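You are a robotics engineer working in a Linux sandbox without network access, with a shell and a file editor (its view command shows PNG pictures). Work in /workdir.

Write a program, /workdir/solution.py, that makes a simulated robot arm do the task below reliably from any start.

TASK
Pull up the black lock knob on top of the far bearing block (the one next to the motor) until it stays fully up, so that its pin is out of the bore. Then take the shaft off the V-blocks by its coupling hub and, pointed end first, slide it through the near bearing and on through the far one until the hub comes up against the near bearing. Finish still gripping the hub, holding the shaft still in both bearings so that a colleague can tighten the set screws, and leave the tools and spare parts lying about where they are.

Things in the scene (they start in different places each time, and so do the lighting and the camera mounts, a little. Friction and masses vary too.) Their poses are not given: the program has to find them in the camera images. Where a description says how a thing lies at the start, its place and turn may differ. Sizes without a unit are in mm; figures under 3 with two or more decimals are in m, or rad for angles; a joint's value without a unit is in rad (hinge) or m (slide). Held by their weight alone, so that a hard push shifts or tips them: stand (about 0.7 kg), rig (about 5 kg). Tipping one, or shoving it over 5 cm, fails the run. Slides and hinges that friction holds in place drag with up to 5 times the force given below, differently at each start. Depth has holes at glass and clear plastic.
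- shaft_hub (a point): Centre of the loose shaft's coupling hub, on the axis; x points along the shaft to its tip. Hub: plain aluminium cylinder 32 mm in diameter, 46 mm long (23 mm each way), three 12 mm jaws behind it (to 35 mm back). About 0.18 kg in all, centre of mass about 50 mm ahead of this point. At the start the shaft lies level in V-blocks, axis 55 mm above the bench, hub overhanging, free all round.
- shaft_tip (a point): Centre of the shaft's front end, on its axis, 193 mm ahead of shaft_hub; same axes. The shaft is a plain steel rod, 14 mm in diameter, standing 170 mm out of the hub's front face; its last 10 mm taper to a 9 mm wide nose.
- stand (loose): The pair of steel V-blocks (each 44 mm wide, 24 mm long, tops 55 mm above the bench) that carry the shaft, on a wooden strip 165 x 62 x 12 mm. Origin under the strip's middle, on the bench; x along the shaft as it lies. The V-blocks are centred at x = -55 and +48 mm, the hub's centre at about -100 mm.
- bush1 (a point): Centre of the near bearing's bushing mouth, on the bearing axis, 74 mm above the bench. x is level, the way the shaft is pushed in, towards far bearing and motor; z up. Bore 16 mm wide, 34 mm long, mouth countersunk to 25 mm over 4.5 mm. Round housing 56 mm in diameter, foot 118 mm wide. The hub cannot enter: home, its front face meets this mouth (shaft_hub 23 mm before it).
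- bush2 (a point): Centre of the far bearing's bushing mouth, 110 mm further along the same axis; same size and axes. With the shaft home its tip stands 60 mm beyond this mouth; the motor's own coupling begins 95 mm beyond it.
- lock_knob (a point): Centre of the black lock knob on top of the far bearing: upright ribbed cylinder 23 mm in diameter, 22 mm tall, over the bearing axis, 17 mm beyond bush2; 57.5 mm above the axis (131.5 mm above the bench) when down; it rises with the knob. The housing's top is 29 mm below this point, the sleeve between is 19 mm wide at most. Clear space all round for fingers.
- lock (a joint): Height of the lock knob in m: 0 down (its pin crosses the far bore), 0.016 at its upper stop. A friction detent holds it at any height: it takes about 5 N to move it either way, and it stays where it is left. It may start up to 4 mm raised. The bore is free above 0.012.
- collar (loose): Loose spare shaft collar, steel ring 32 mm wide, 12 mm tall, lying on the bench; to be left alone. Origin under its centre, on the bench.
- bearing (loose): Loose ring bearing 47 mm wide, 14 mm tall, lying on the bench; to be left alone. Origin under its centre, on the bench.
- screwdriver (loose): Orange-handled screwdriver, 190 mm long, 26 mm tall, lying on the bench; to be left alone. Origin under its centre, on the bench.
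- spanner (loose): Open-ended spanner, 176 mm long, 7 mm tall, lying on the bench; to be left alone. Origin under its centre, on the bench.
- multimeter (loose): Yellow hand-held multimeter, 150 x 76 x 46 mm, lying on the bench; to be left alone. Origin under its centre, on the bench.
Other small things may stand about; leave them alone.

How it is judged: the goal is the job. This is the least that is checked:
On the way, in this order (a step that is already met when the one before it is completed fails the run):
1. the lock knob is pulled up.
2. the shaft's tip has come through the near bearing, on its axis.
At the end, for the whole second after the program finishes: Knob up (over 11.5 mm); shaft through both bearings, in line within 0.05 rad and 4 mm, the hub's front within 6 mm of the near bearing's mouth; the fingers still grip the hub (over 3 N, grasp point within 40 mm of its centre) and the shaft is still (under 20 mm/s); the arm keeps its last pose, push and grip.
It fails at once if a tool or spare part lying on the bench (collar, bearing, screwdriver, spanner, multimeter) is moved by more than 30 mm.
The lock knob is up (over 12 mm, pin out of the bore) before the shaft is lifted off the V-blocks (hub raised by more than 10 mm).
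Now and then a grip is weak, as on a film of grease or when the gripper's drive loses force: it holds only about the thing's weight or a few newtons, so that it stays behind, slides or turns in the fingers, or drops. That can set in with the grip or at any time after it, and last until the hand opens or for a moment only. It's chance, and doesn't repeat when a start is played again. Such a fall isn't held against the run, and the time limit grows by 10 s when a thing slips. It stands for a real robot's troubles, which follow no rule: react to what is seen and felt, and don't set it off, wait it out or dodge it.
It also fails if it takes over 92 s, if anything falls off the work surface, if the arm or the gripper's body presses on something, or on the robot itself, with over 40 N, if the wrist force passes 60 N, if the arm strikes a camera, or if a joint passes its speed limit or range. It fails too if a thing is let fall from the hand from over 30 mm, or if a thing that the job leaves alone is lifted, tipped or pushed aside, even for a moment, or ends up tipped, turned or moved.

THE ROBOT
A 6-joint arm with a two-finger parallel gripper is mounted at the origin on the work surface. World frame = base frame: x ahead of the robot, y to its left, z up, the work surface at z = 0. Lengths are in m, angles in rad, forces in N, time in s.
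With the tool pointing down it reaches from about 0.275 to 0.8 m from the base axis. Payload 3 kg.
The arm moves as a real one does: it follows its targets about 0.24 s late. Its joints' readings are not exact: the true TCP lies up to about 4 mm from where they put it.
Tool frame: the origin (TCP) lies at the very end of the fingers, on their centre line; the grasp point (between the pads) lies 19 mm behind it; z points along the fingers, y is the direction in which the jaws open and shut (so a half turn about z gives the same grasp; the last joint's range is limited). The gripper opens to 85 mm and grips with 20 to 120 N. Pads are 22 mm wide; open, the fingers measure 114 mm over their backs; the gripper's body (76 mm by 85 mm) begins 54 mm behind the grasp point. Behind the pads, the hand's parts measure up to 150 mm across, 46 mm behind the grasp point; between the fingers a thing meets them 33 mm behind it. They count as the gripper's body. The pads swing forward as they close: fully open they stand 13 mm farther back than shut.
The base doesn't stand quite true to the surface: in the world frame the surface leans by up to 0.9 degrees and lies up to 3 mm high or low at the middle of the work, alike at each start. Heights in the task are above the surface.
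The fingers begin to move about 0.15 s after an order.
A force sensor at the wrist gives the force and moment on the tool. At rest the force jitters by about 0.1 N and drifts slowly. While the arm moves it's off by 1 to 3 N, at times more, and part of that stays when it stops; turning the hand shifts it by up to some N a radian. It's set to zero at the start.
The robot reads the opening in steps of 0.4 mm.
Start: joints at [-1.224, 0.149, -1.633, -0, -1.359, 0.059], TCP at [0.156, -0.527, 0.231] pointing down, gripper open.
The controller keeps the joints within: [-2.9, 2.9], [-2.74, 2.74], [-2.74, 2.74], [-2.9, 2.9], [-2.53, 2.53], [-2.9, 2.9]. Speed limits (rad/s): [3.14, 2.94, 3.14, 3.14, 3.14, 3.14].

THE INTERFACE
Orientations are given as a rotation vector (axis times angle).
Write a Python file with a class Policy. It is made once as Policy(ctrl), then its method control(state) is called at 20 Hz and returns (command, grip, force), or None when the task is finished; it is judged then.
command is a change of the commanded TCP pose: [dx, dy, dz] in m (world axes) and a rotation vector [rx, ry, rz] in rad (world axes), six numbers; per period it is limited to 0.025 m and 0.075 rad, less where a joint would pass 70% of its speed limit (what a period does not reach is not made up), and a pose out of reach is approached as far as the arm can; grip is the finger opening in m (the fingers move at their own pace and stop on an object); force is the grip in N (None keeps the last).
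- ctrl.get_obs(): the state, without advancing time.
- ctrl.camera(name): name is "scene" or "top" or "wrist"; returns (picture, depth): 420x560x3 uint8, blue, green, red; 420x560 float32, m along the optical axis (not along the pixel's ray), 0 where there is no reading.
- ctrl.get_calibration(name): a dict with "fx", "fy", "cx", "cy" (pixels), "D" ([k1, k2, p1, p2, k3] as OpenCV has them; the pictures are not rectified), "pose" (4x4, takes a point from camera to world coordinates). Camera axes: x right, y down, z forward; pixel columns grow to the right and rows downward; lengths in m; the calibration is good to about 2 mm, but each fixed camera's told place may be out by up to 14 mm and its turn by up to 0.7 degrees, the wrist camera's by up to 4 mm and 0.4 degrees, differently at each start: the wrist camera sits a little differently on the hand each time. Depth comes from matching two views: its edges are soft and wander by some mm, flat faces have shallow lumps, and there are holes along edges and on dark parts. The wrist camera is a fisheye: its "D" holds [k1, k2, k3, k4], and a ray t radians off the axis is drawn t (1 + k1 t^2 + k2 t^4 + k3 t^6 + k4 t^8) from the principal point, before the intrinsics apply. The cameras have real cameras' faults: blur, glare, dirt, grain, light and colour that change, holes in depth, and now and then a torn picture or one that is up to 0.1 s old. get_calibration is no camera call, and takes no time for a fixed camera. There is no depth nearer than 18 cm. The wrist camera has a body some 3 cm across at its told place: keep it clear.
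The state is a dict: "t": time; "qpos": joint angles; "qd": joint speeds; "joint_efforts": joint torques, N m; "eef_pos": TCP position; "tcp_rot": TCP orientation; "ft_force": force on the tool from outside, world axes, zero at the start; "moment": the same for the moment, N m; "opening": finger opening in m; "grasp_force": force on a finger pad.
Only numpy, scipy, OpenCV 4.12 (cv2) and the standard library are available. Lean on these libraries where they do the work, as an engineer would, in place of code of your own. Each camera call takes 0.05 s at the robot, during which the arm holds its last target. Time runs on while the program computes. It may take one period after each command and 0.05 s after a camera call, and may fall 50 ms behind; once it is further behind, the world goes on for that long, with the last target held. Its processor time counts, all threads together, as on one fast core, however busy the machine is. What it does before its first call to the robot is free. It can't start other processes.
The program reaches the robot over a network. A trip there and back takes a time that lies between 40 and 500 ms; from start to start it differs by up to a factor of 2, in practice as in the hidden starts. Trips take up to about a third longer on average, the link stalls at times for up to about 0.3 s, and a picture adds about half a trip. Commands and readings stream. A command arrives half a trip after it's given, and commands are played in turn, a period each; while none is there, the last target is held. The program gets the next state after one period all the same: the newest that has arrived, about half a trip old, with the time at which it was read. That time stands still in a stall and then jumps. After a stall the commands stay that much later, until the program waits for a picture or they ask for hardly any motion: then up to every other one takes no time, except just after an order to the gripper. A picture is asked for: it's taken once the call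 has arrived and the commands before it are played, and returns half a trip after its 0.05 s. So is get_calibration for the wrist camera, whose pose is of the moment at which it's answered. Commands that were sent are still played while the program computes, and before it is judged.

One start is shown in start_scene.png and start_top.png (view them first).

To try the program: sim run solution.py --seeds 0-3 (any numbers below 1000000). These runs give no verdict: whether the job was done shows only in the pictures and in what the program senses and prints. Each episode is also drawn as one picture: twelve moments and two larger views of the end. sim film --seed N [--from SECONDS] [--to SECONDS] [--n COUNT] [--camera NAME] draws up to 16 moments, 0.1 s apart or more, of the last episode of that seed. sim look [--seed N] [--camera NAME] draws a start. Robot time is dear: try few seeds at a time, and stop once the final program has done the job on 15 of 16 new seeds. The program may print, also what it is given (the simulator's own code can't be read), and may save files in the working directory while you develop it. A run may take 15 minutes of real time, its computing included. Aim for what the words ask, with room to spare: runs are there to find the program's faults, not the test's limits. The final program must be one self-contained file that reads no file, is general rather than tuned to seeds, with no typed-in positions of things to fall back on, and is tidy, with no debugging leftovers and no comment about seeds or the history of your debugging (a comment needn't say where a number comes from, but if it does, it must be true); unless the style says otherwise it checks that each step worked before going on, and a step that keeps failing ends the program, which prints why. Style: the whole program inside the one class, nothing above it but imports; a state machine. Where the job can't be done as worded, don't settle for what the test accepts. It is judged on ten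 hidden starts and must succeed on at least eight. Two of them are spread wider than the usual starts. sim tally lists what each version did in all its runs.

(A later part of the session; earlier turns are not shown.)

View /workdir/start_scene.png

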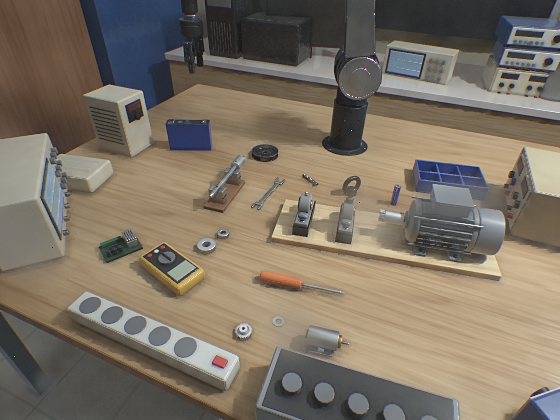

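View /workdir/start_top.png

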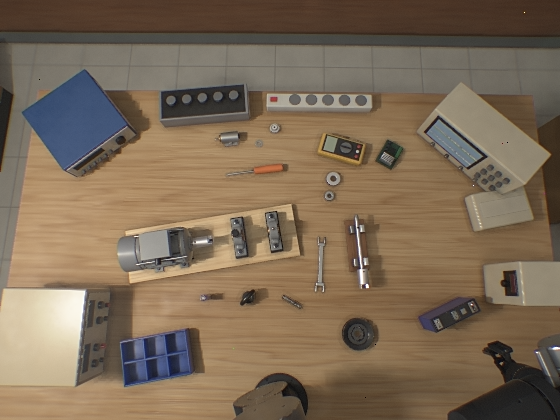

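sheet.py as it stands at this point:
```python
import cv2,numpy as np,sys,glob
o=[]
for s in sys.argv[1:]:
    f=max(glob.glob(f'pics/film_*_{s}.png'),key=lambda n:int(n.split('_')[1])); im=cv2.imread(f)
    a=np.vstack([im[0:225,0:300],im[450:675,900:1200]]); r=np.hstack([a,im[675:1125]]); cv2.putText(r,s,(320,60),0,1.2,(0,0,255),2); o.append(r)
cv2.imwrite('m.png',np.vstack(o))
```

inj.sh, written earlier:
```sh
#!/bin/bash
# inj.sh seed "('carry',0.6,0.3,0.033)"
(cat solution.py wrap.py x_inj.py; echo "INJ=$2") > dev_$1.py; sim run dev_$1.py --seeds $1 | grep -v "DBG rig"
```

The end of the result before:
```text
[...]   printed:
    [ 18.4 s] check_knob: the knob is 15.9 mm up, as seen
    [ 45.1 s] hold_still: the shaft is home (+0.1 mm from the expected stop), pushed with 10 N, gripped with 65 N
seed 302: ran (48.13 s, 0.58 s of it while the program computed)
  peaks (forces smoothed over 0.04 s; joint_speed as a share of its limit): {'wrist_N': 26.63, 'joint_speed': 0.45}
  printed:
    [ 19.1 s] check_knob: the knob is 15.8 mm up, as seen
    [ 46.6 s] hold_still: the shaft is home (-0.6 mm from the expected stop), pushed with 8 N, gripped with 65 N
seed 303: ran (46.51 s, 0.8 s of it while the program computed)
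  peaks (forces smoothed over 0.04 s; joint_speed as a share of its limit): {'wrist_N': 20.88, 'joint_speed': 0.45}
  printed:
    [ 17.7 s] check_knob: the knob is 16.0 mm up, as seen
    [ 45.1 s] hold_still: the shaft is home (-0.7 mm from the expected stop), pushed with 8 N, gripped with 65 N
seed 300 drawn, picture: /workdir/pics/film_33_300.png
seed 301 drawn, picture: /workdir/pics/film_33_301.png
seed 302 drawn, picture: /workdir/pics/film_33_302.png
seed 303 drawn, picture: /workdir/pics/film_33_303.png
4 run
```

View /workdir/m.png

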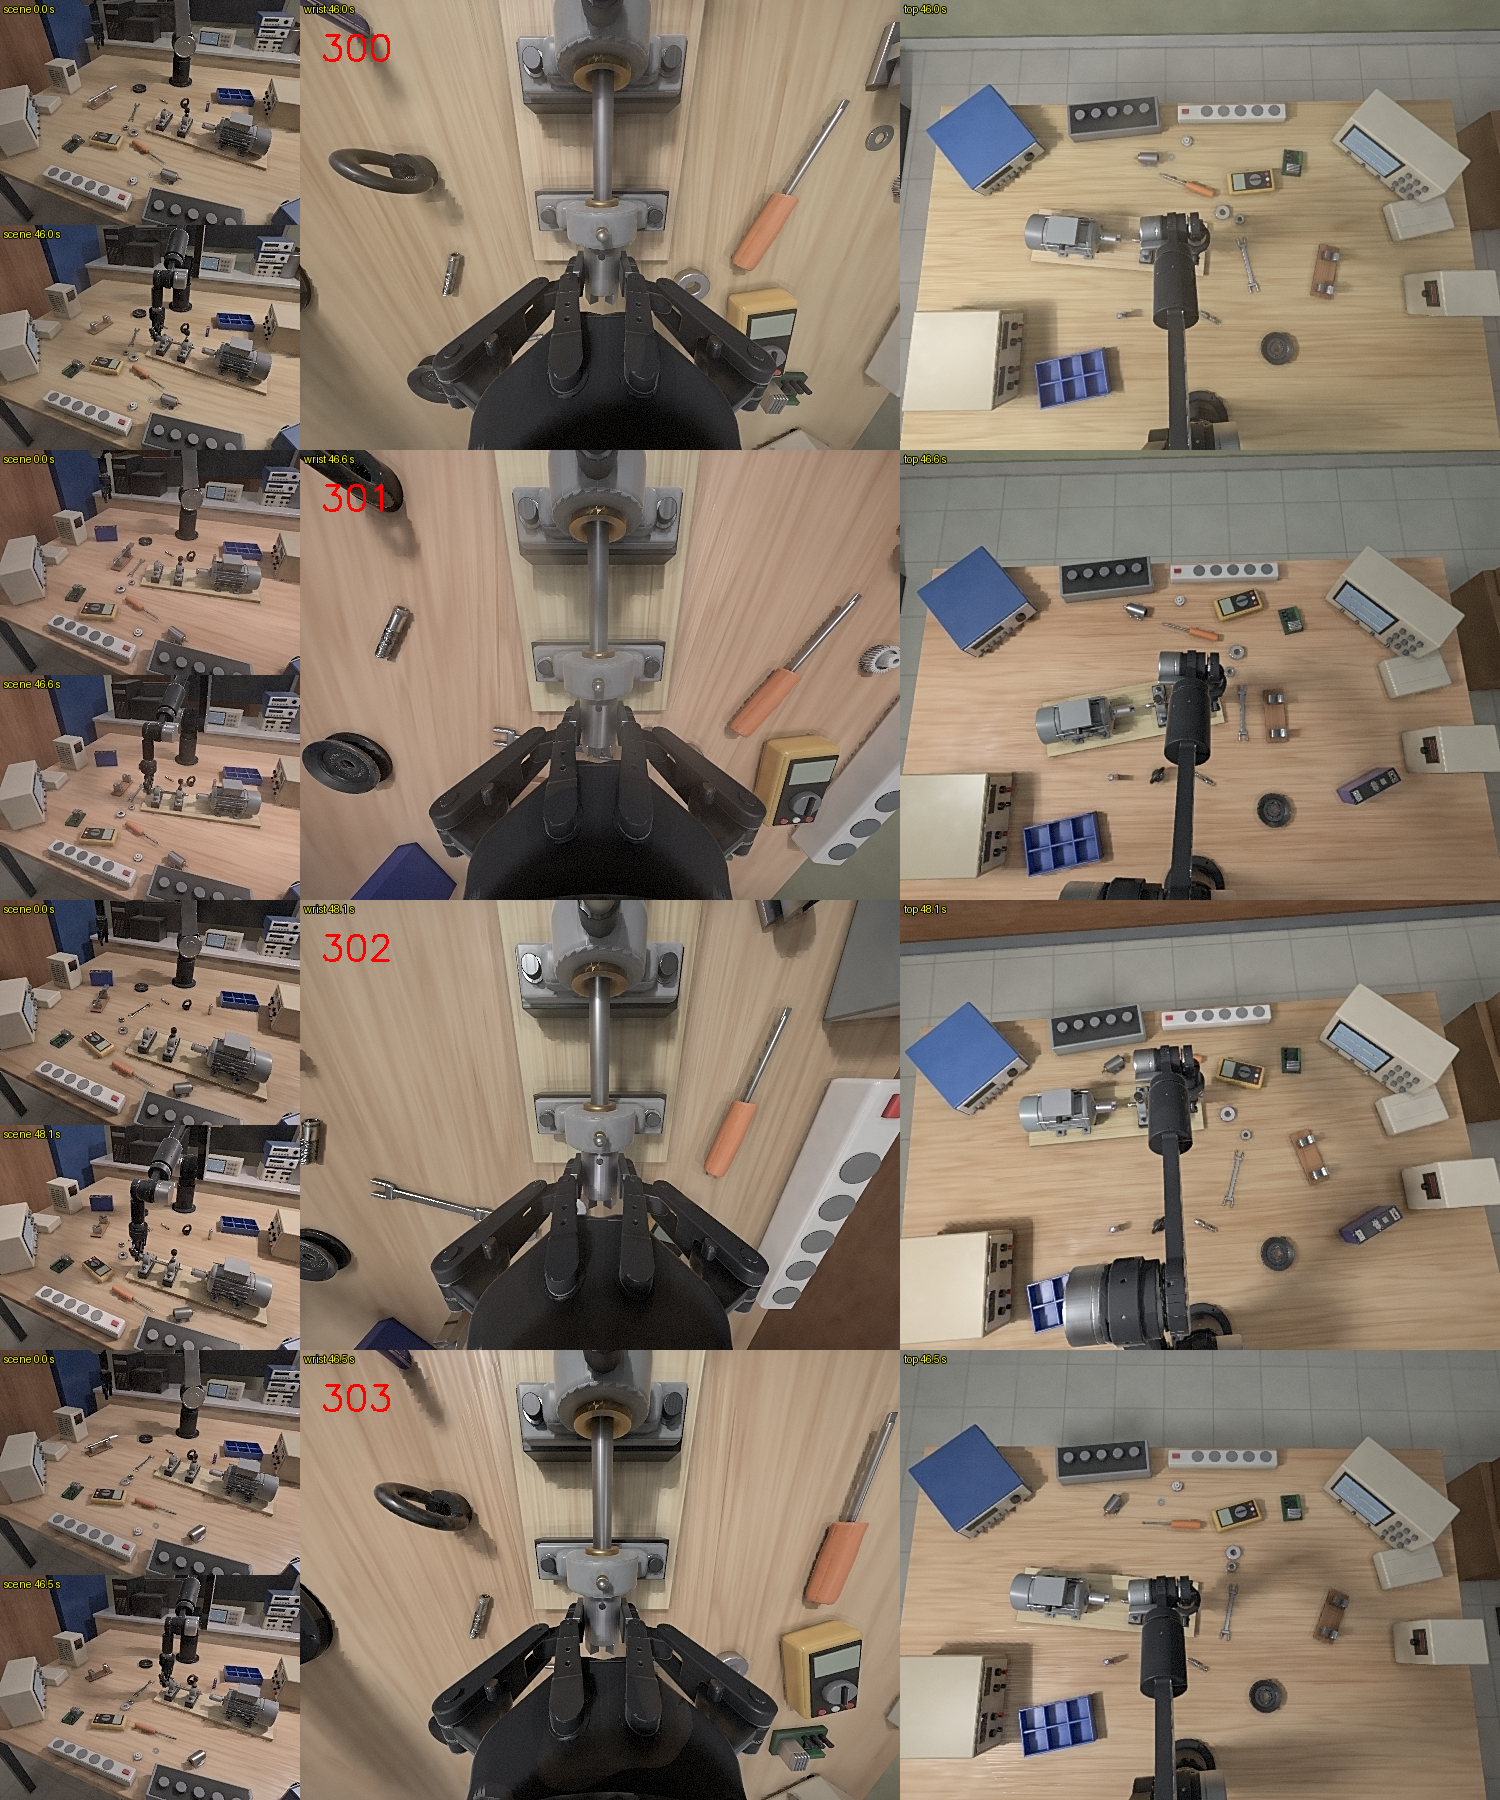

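```bash
cd /workdir; sim run solution.py --seeds 304-307 | grep -v drawn; python3 sheet.py 304 305 306 307
```

View /workdir/m.png

```text
seed 304: ran (47.71 s, 0.95 s of it while the program computed)
  peaks (forces smoothed over 0.04 s; joint_speed as a share of its limit): {'wrist_N': 16.05, 'joint_speed': 0.45}
  printed:
    [ 19.1 s] check_knob: the knob is 15.8 mm up, as seen
    [ 46.2 s] hold_still: the shaft is home (-1.4 mm from the expected stop), pushed with 8 N, gripped with 65 N
seed 305: ran (48.62 s, 0.92 s of it while the program computed)
  peaks (forces smoothed over 0.04 s; joint_speed as a share of its limit): {'wrist_N': 32.03, 'joint_speed': 0.45}
  printed:
    [ 19.5 s] check_knob: the knob is 16.0 mm up, as seen
    [ 47.1 s] hold_still: the shaft is home (-0.5 mm from the expected stop), pushed with 9 N, gripped with 65 N
seed 306: ran (47.19 s, 0.92 s of it while the program computed)
  peaks (forces smoothed over 0.04 s; joint_speed as a share of its limit): {'wrist_N': 16.76, 'joint_speed': 0.45}
  printed:
    [ 18.6 s] check_knob: the knob is 16.0 mm up, as seen
    [ 45.6 s] hold_still: the shaft is home (-1.1 mm from the expected stop), pushed with 8 N, gripped with 65 N
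seed 307: ran (47.58 s, 0.86 s of it while the program computed)
  peaks (forces smoothed over 0.04 s; joint_speed as a share of its limit): {'wrist_N': 28.5, 'joint_speed': 0.45}
  printed:
    [ 18.9 s] check_knob: the knob is 16.2 mm up, as seen
    [ 46.1 s] hold_still: the shaft is home (-0.7 mm from the expected stop), pushed with 8 N, gripped with 65 N
4 run
```

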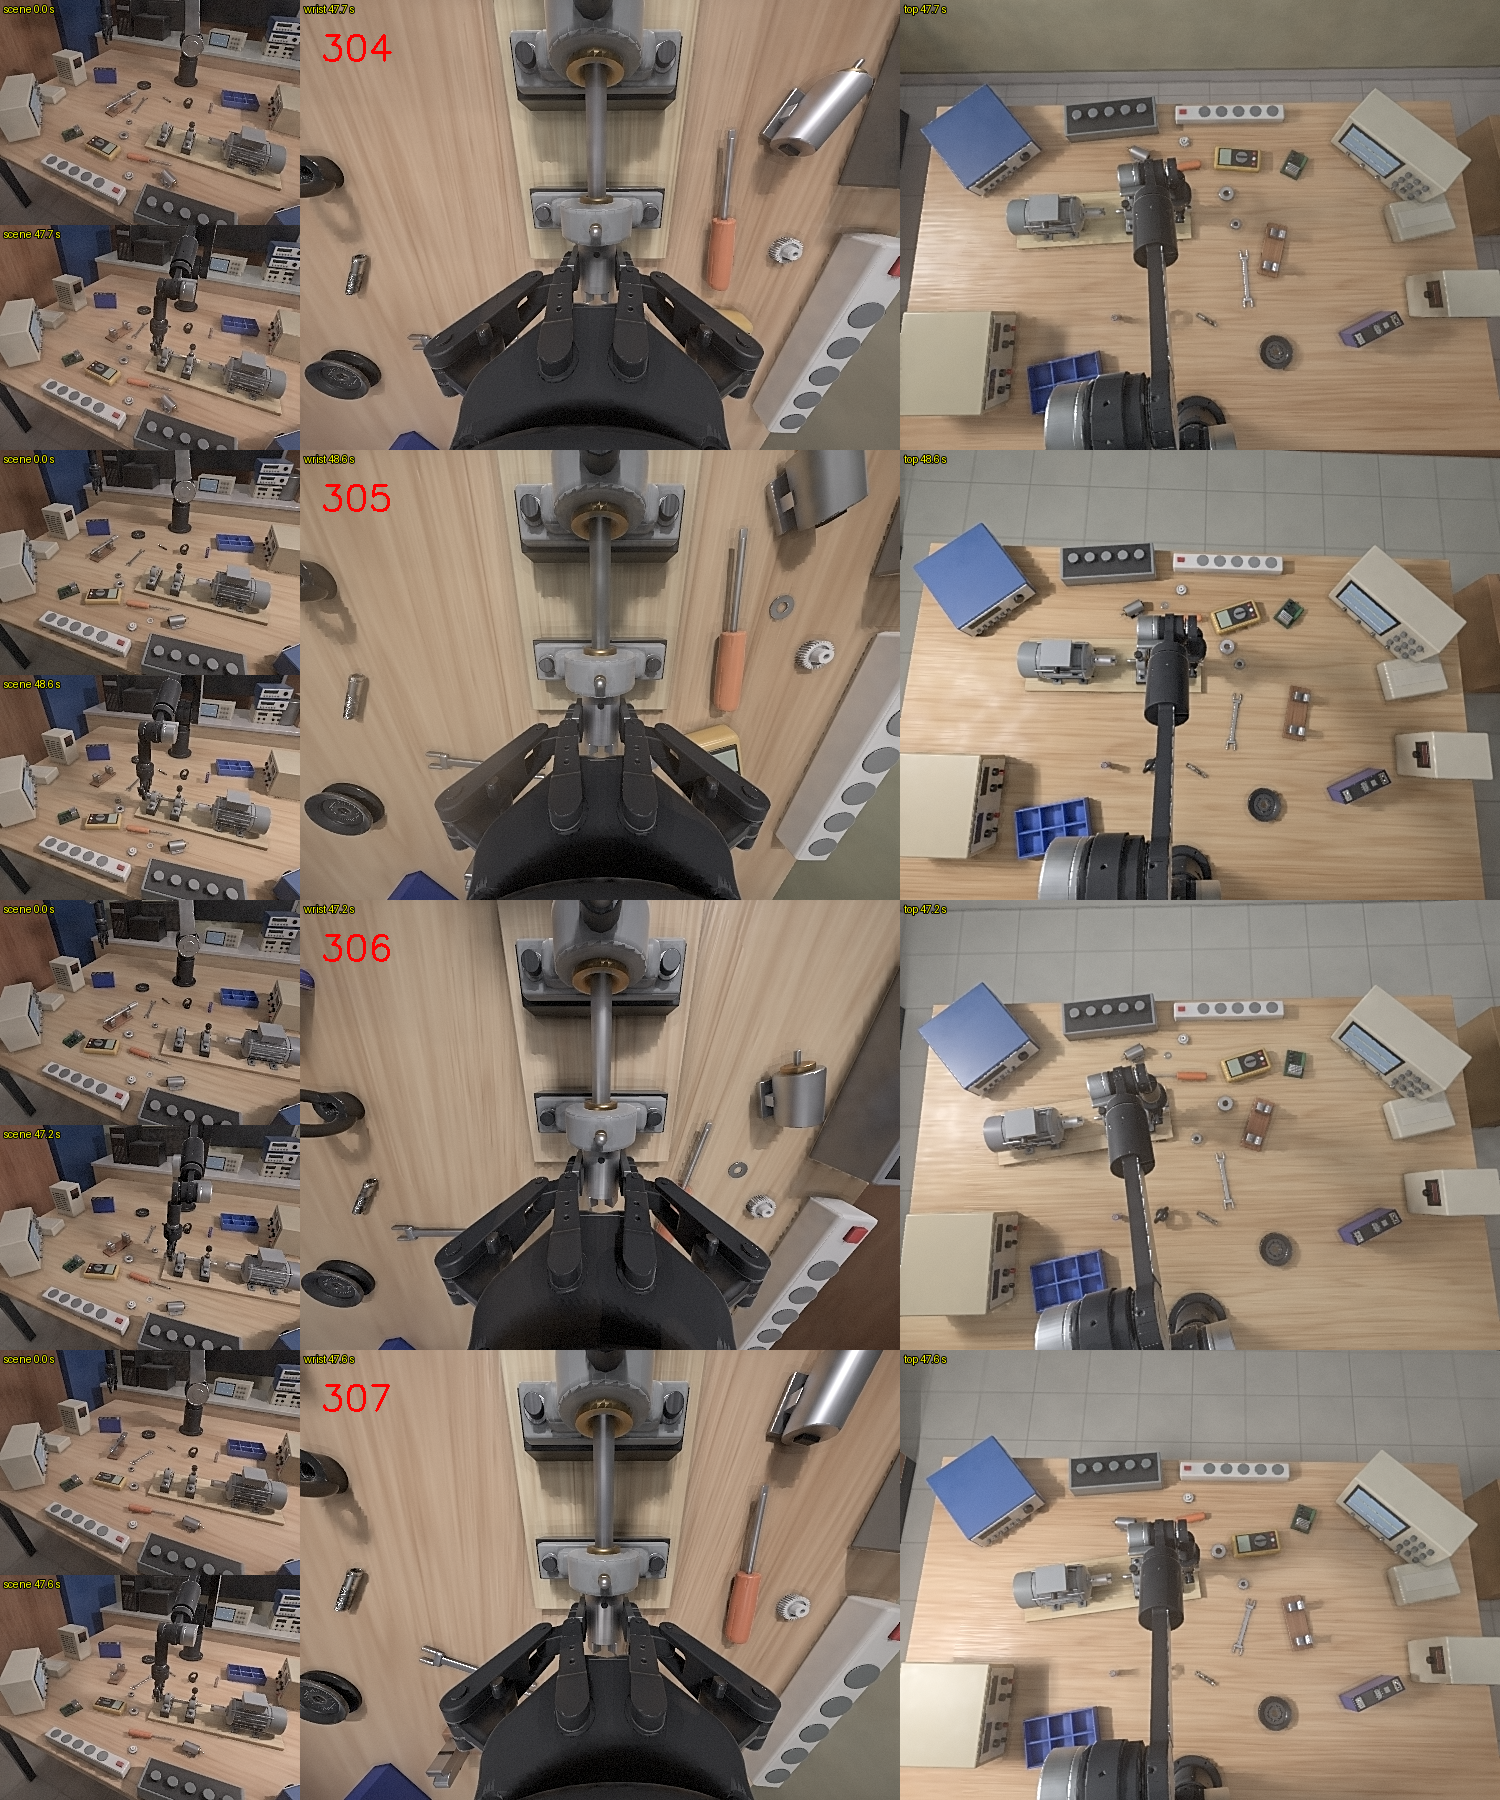

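```bash
cd /workdir; sim run solution.py --seeds 308-311 | grep -v drawn; python3 sheet.py 308 309 310 311
```

View /workdir/m.png

```text
seed 308: ran (51.08 s, 1.07 s of it while the program computed)
  peaks (forces smoothed over 0.04 s; joint_speed as a share of its limit): {'wrist_N': 16.09, 'joint_speed': 0.45}
  printed:
    [ 18.9 s] check_knob: the knob is 16.2 mm up, as seen
    [ 29.1 s] check_hold: the shaft has turned 0.10 rad in the fingers
    [ 49.6 s] hold_still: the shaft is home (-1.4 mm from the expected stop), pushed with 9 N, gripped with 66 N
seed 309: ran (47.62 s, 1.09 s of it while the program computed)
  peaks (forces smoothed over 0.04 s; joint_speed as a share of its limit): {'wrist_N': 17.06, 'joint_speed': 0.45}
  printed:
    [ 18.0 s] check_knob: the knob is 15.5 mm up, as seen
    [ 46.1 s] hold_still: the shaft is home (-1.3 mm from the expected stop), pushed with 11 N, gripped with 66 N
seed 310: ran (47.68 s, 0.98 s of it while the program computed)
  peaks (forces smoothed over 0.04 s; joint_speed as a share of its limit): {'wrist_N': 11.41, 'joint_speed': 0.44}
  printed:
    [ 19.4 s] check_knob: the knob is 15.8 mm up, as seen
    [ 46.2 s] hold_still: the shaft is home (-0.5 mm from the expected stop), pushed with 12 N, gripped with 65 N
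seed 311: ran (47.18 s, 0.92 s of it while the program computed)
  peaks (forces smoothed over 0.04 s; joint_speed as a share of its limit): {'wrist_N': 16.35, 'joint_speed': 0.45}
  printed:
    [ 18.8 s] check_knob: the knob is 15.9 mm up, as seen
    [ 45.7 s] hold_still: the shaft is home (-0.9 mm from the expected stop), pushed with 9 N, gripped with 65 N
4 run
```

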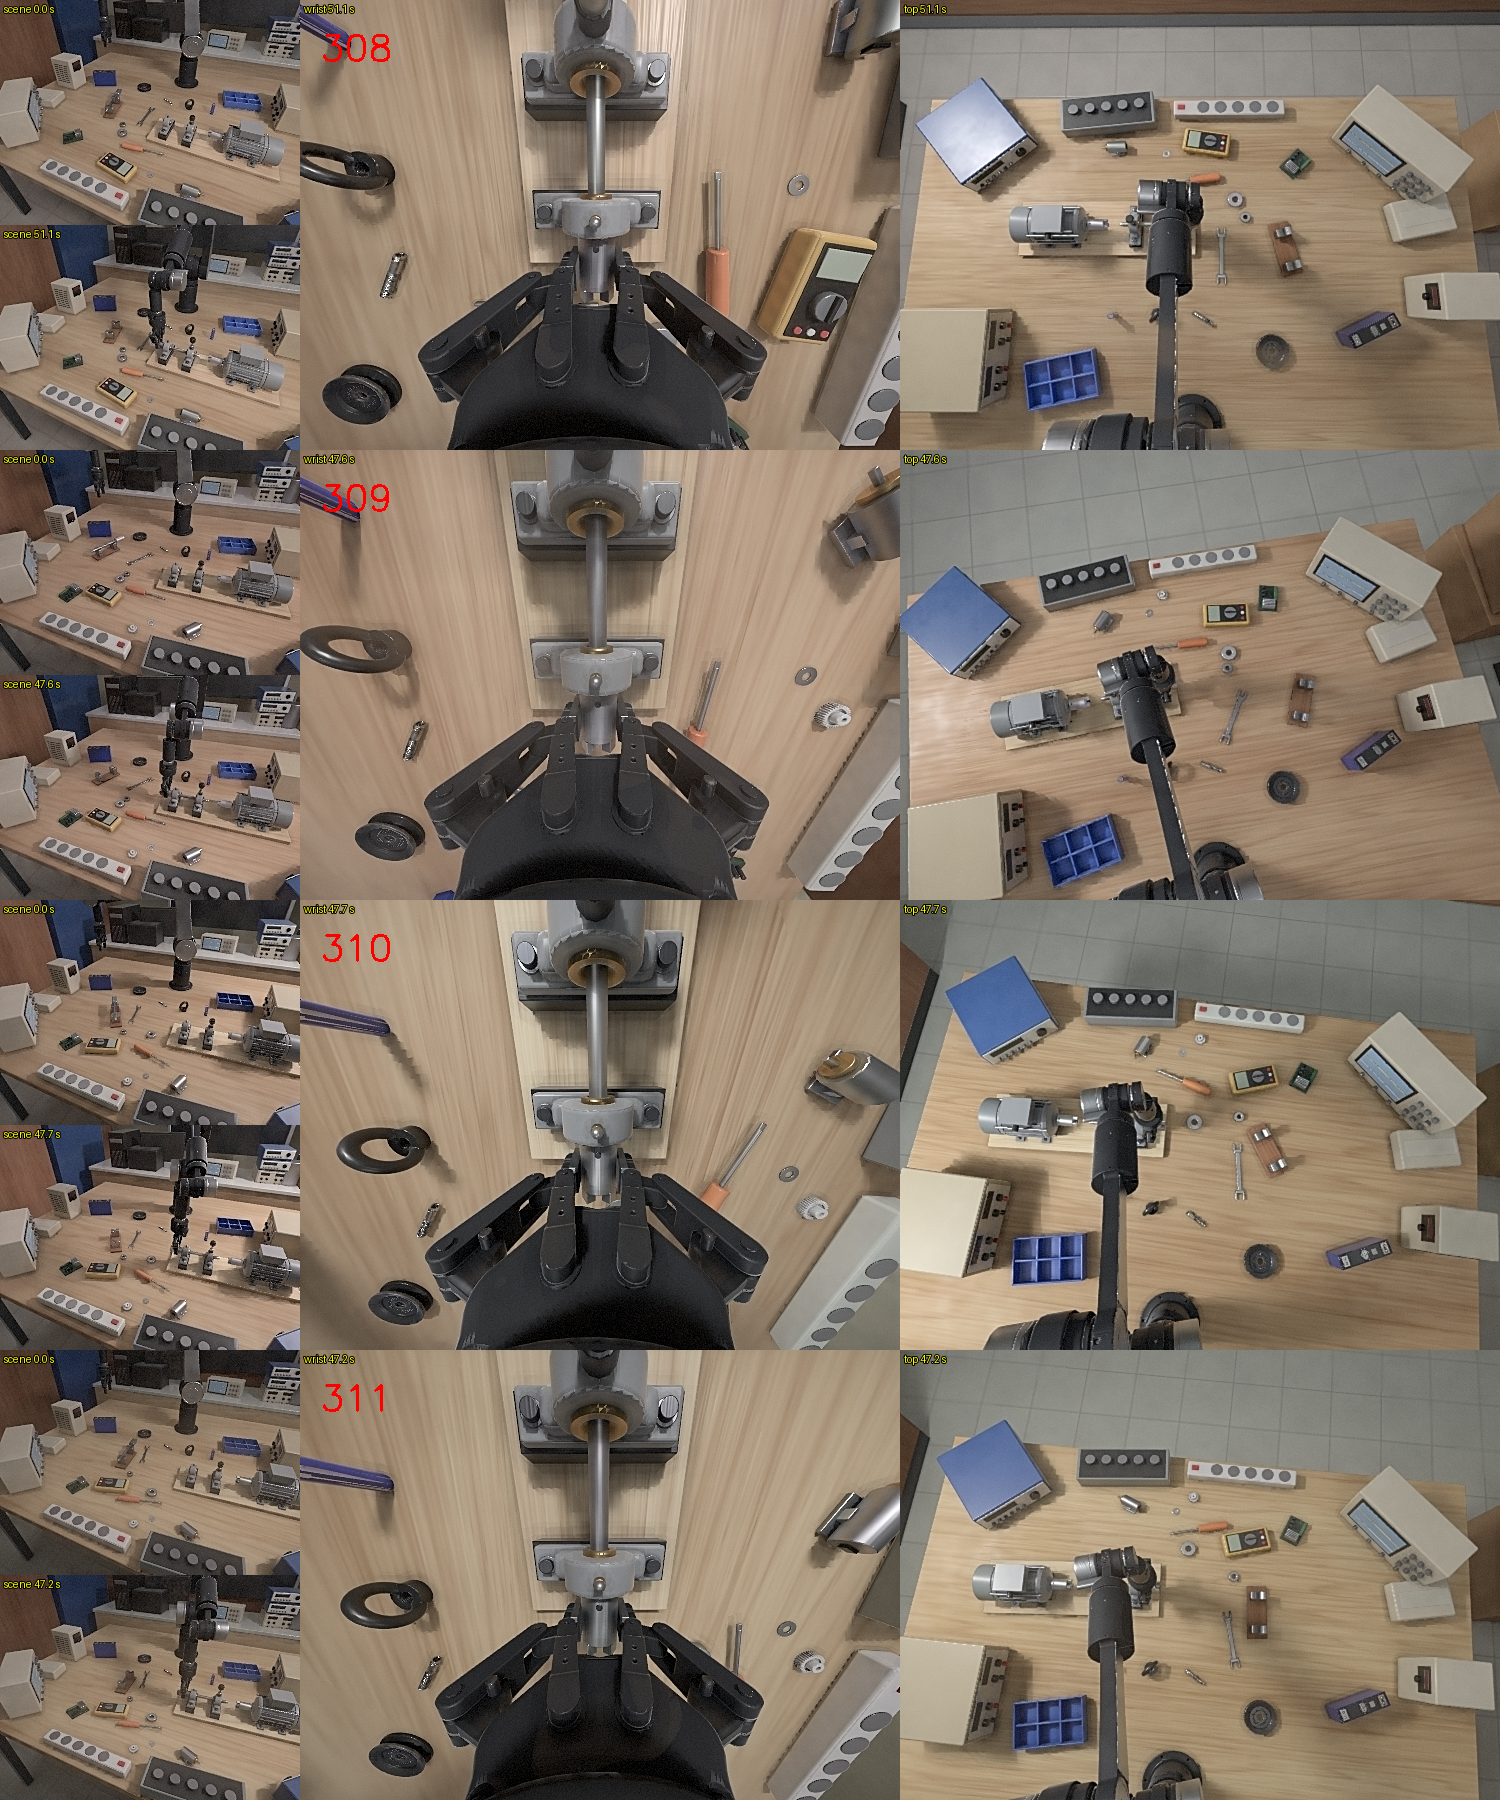

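```bash
cd /workdir; sim run solution.py --seeds 312-315 | grep -v drawn; python3 sheet.py 312 313 314 315
```

View /workdir/m.png

```text
seed 312: ran (58.45 s, 1.18 s of it while the program computed)
  peaks (forces smoothed over 0.04 s; joint_speed as a share of its limit): {'wrist_N': 19.99, 'joint_speed': 0.47}
  printed:
    [ 18.8 s] check_knob: the knob is 16.3 mm up, as seen
    [ 24.5 s] check_hold: the grip has gone weak
    [ 57.0 s] hold_still: the shaft is home (-0.8 mm from the expected stop), pushed with 10 N, gripped with 66 N
seed 313: ran (47.78 s, 0.88 s of it while the program computed)
  peaks (forces smoothed over 0.04 s; joint_speed as a share of its limit): {'wrist_N': 21.81, 'joint_speed': 0.45}
  printed:
    [ 18.7 s] check_knob: the knob is 15.7 mm up, as seen
    [ 46.3 s] hold_still: the shaft is home (-0.6 mm from the expected stop), pushed with 11 N, gripped with 66 N
seed 314: ran (68.51 s, 1.47 s of it while the program computed)
  peaks (forces smoothed over 0.04 s; joint_speed as a share of its limit): {'wrist_N': 20.28, 'joint_speed': 0.45}
  printed:
    [ 17.8 s] check_knob: the knob is 16.6 mm up, as seen
    [ 24.1 s] check_hold: the grip has gone weak
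    [ 34.7 s] check_hold: the shaft has slipped in the fingers
    [ 67.0 s] hold_still: the shaft is home (-0.9 mm from the expected stop), pushed with 10 N, gripped with 65 N
seed 315: ran (45.76 s, 0.85 s of it while the program computed)
  peaks (forces smoothed over 0.04 s; joint_speed as a share of its limit): {'wrist_N': 16.15, 'joint_speed': 0.45}
  printed:
    [ 18.1 s] check_knob: the knob is 16.0 mm up, as seen
    [ 24.8 s] check_hold: the rod is hidden from the scene camera, going by feel
    [ 44.3 s] hold_still: the shaft is home (-0.1 mm from the expected stop), pushed with 9 N, gripped with 66 N
4 run
```

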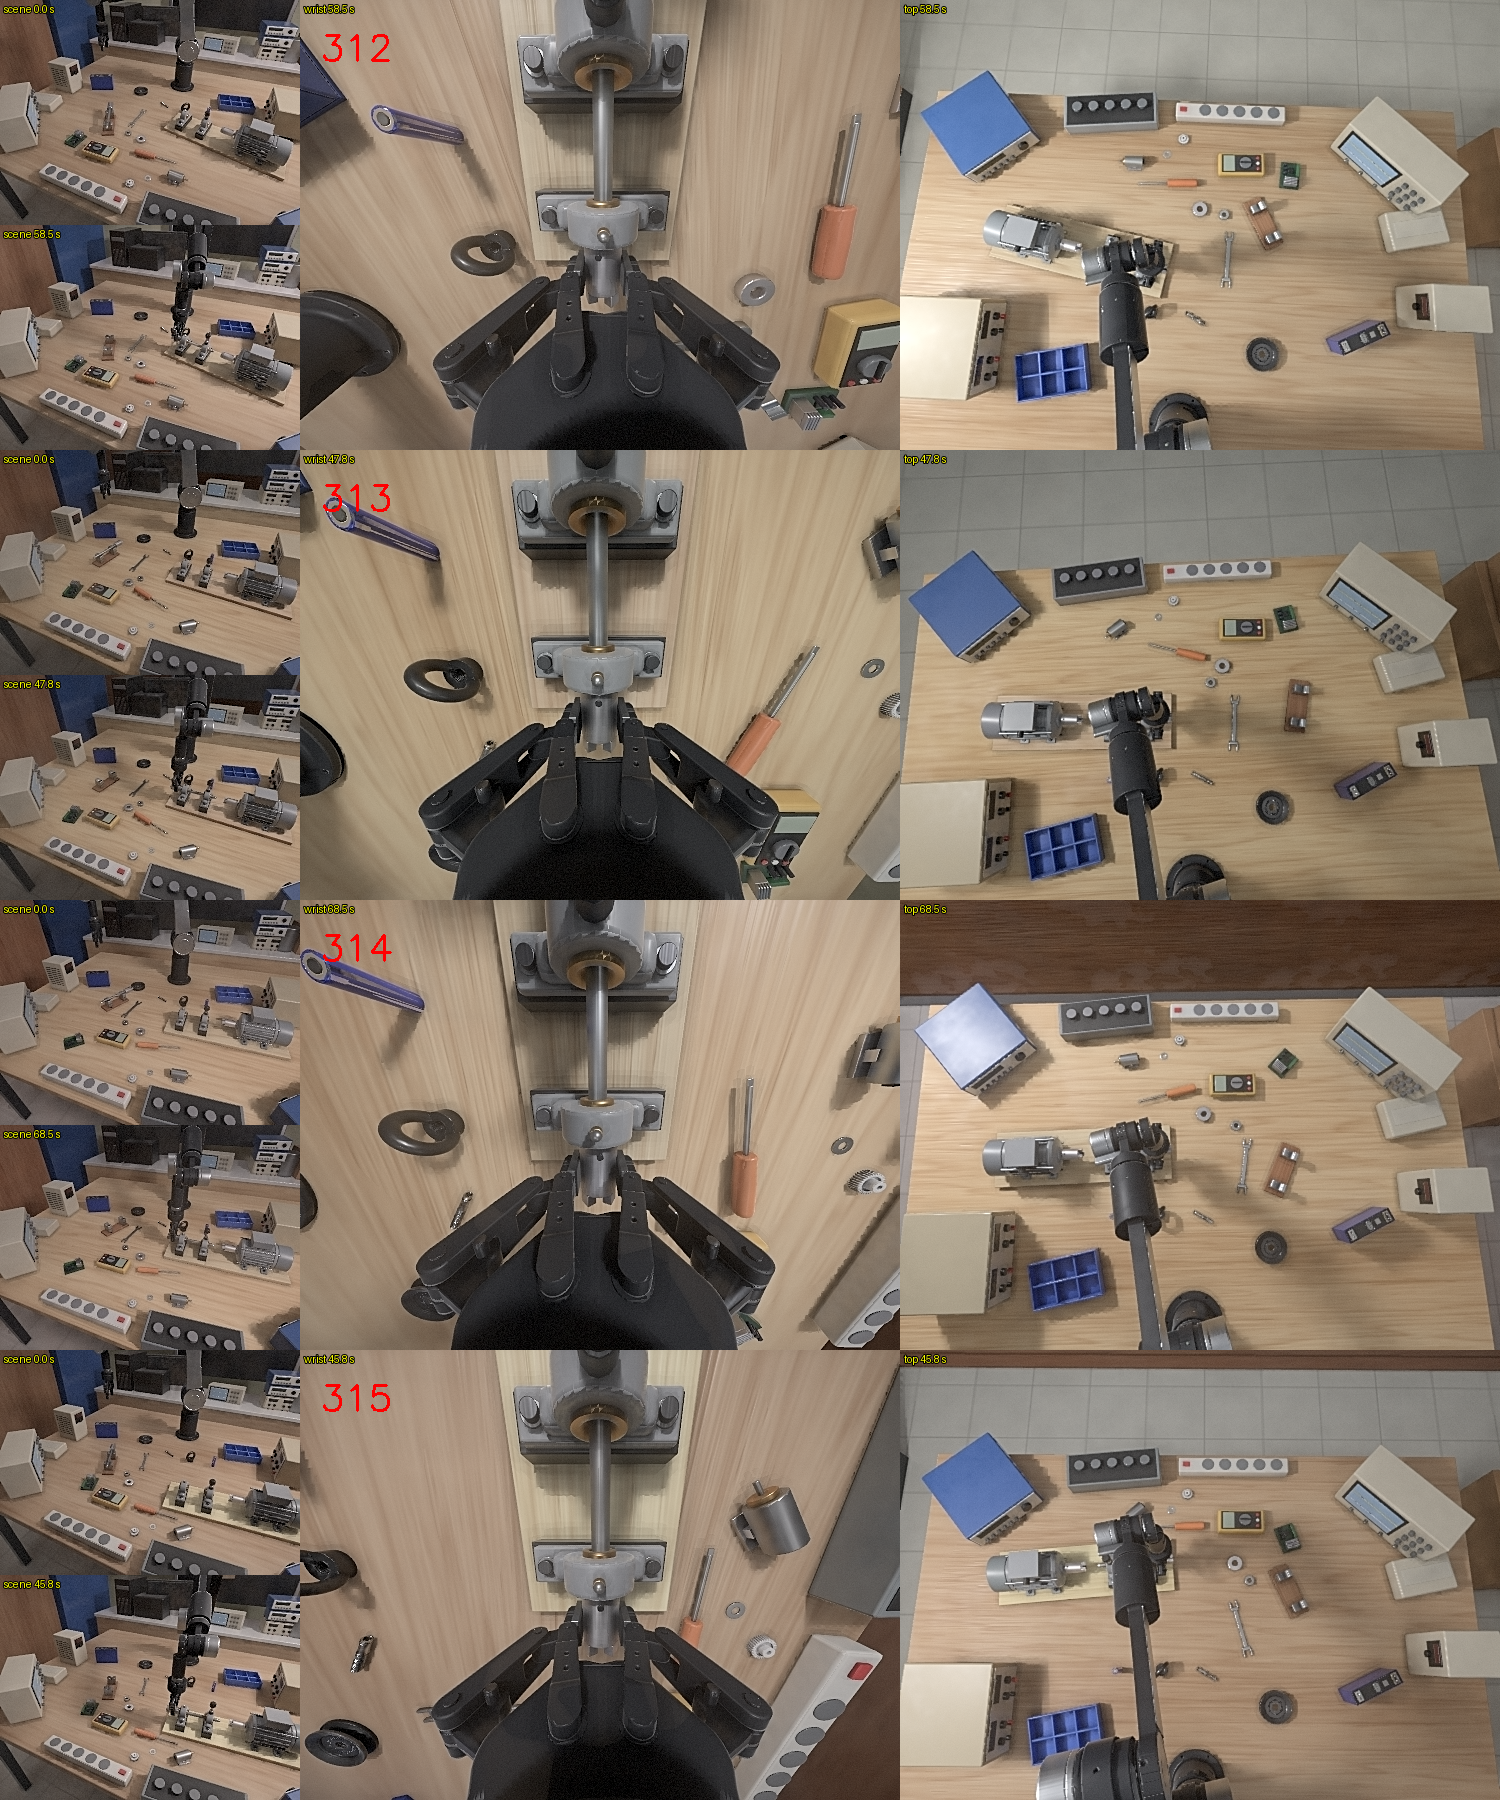

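```bash
cd /workdir; sim tally; grep -nE "DBG|seed|pickle|open\(['\"f]" solution.py; grep -nE "^[^ ]" solution.py; wc -l solution.py; python3 - <<'E'
import re
s=open('solution.py').read()
print('unused:',[n for n in re.findall(r'    def (\w+)',s)+re.findall(r'^    ([A-Z_]+) =',s,re.M) if len(re.findall(r'\b'+n+r'\b',s))<2])
E
mkdir -p dev && mv data probe.py vis.py fit.py ident*.py dbg*.py off.py plot.py stats.py sheet.py wrap.py x_*.py dev*.py sol_dbg.py inj.sh *.txt a.npy qc.npy m.png m2.png dev/; rm -rf __pycache__; ls
```

```text
versions 1-10: 12 runs
version 11, dev_8.py: 1 runs, on seeds 8; peak wrist force 16 N, highest fall 4 mm, largest shift of a thing to be left alone 27 mm
version 12, dev_9.py: 1 runs, on seeds 9; peak wrist force 31 N, highest fall 33 mm, largest shift of a thing to be left alone 1 mm
version 13, dev_10.py: 1 runs, on seeds 10; peak wrist force 20 N, highest fall 4 mm, largest shift of a thing to be left alone 44 mm
version 14, dev_11.py: 1 runs, on seeds 11; peak wrist force 15 N, highest fall 0 mm, largest shift of a thing to be left alone 0 mm
version 15, dev_12.py: 1 runs, on seeds 12; peak wrist force 19 N, highest fall 14 mm, largest shift of a thing to be left alone 0 mm
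version 16, solution.py: 4 runs, on seeds 100-103; peak wrist force 32 N, highest fall 0 mm, largest shift of a thing to be left alone 1 mm
version 17, solution.py: 4 runs, on seeds 200-203; peak wrist force 60 N, highest fall 24 mm, largest shift of a thing to be left alone 7 mm
version 18, dev_202.py: 1 runs, on seeds 202; peak wrist force 16 N, highest fall 2 mm, largest shift of a thing to be left alone 0 mm
version 19, dev_13.py: 1 runs, on seeds 13; peak wrist force 23 N, highest fall 25 mm, largest shift of a thing to be left alone 0 mm
version 20, dev_14.py: 1 runs, on seeds 14; peak wrist force 32 N, highest fall 48 mm, largest shift of a thing to be left alone 1 mm
version 21, dev_15.py: 1 runs, on seeds 15; peak wrist force 25 N, highest fall 2 mm, largest shift of a thing to be left alone 58 mm
version 22, solution.py as it stands: 16 runs, on seeds 300-315; peak wrist force 32 N, highest fall 5 mm, largest shift of a thing to be left alone 2 mm
1:import cv2
2:import numpy as np
3:from scipy.optimize import least_squares
4:from scipy.spatial.transform import Rotation
7:class Policy:
884 solution.py
unused: ['__init__', 'control']
dev
pics
solution.py
start_scene.png
start_top.png
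```

```bash
cd /workdir; sim film --seed 15 --from 25.8 --to 33.3 --n 16 --camera wrist; sim film --seed 10 --from 25.6 --to 31.6 --n 16 --camera wrist; grep -oE "^    def \w+" solution.py | sort | uniq -d; sim tally | tail -1
```

View /workdir/pics/part_9_15.png

View /workdir/pics/part_10_10.png

```text
picture: /workdir/pics/part_9_15.png
picture: /workdir/pics/part_10_10.png
version 22, solution.py as it stands: 16 runs, on seeds 300-315; peak wrist force 32 N, highest fall 5 mm, largest shift of a thing to be left alone 2 mm
```

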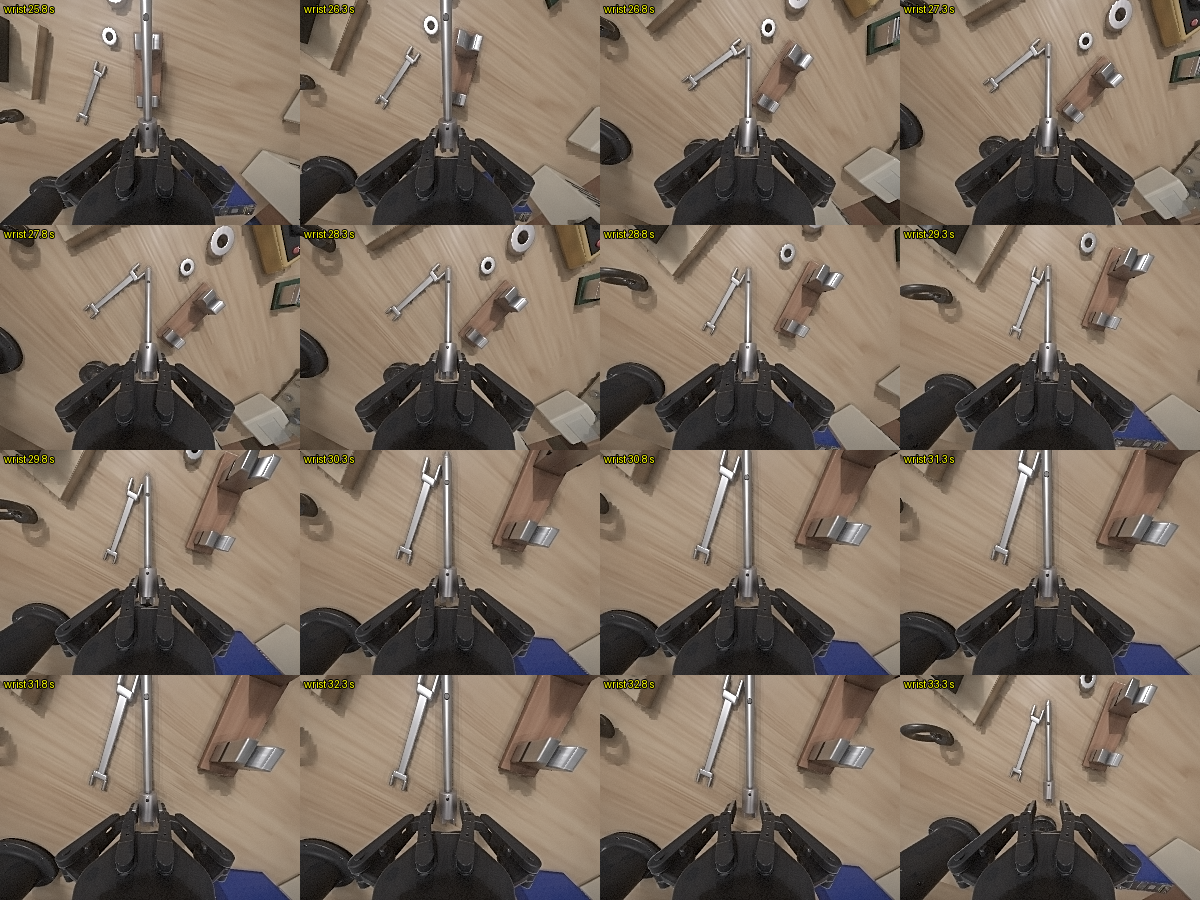

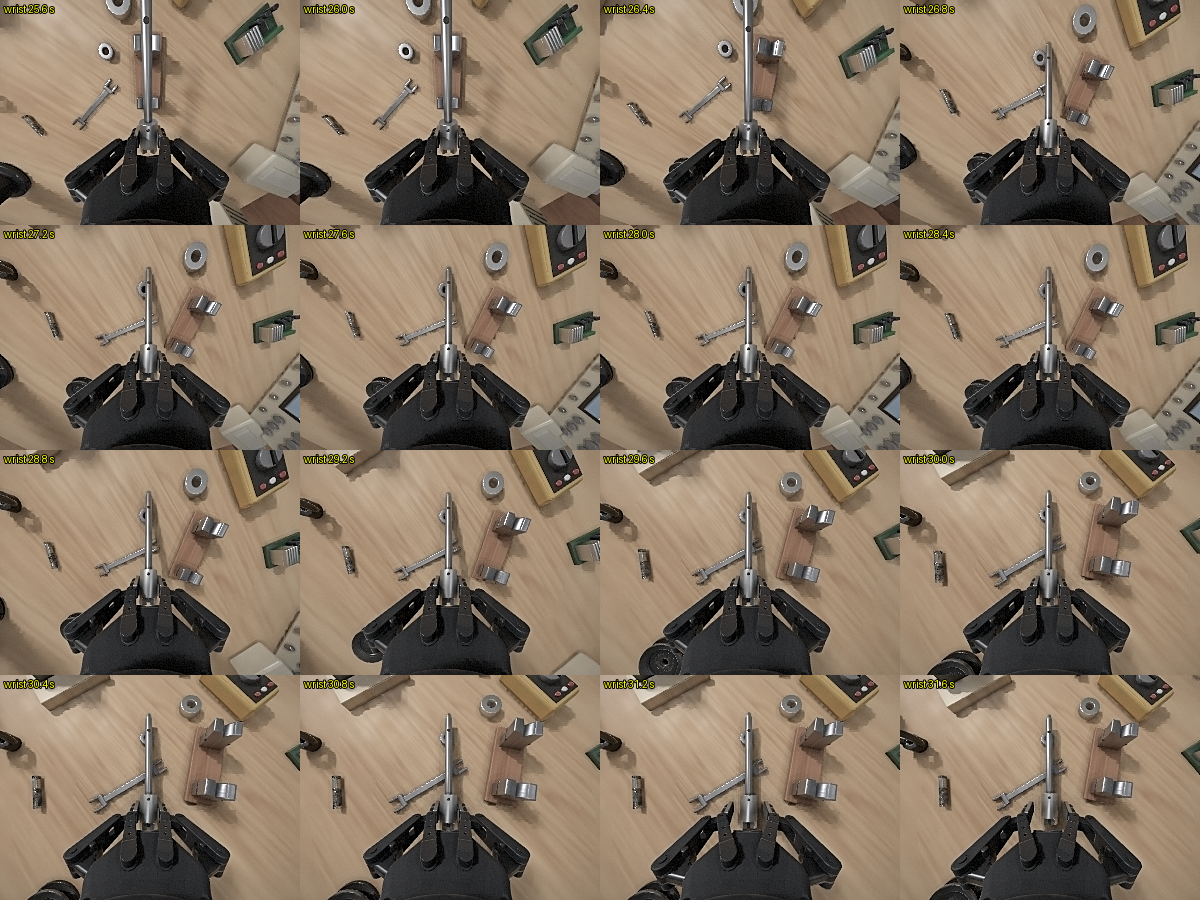

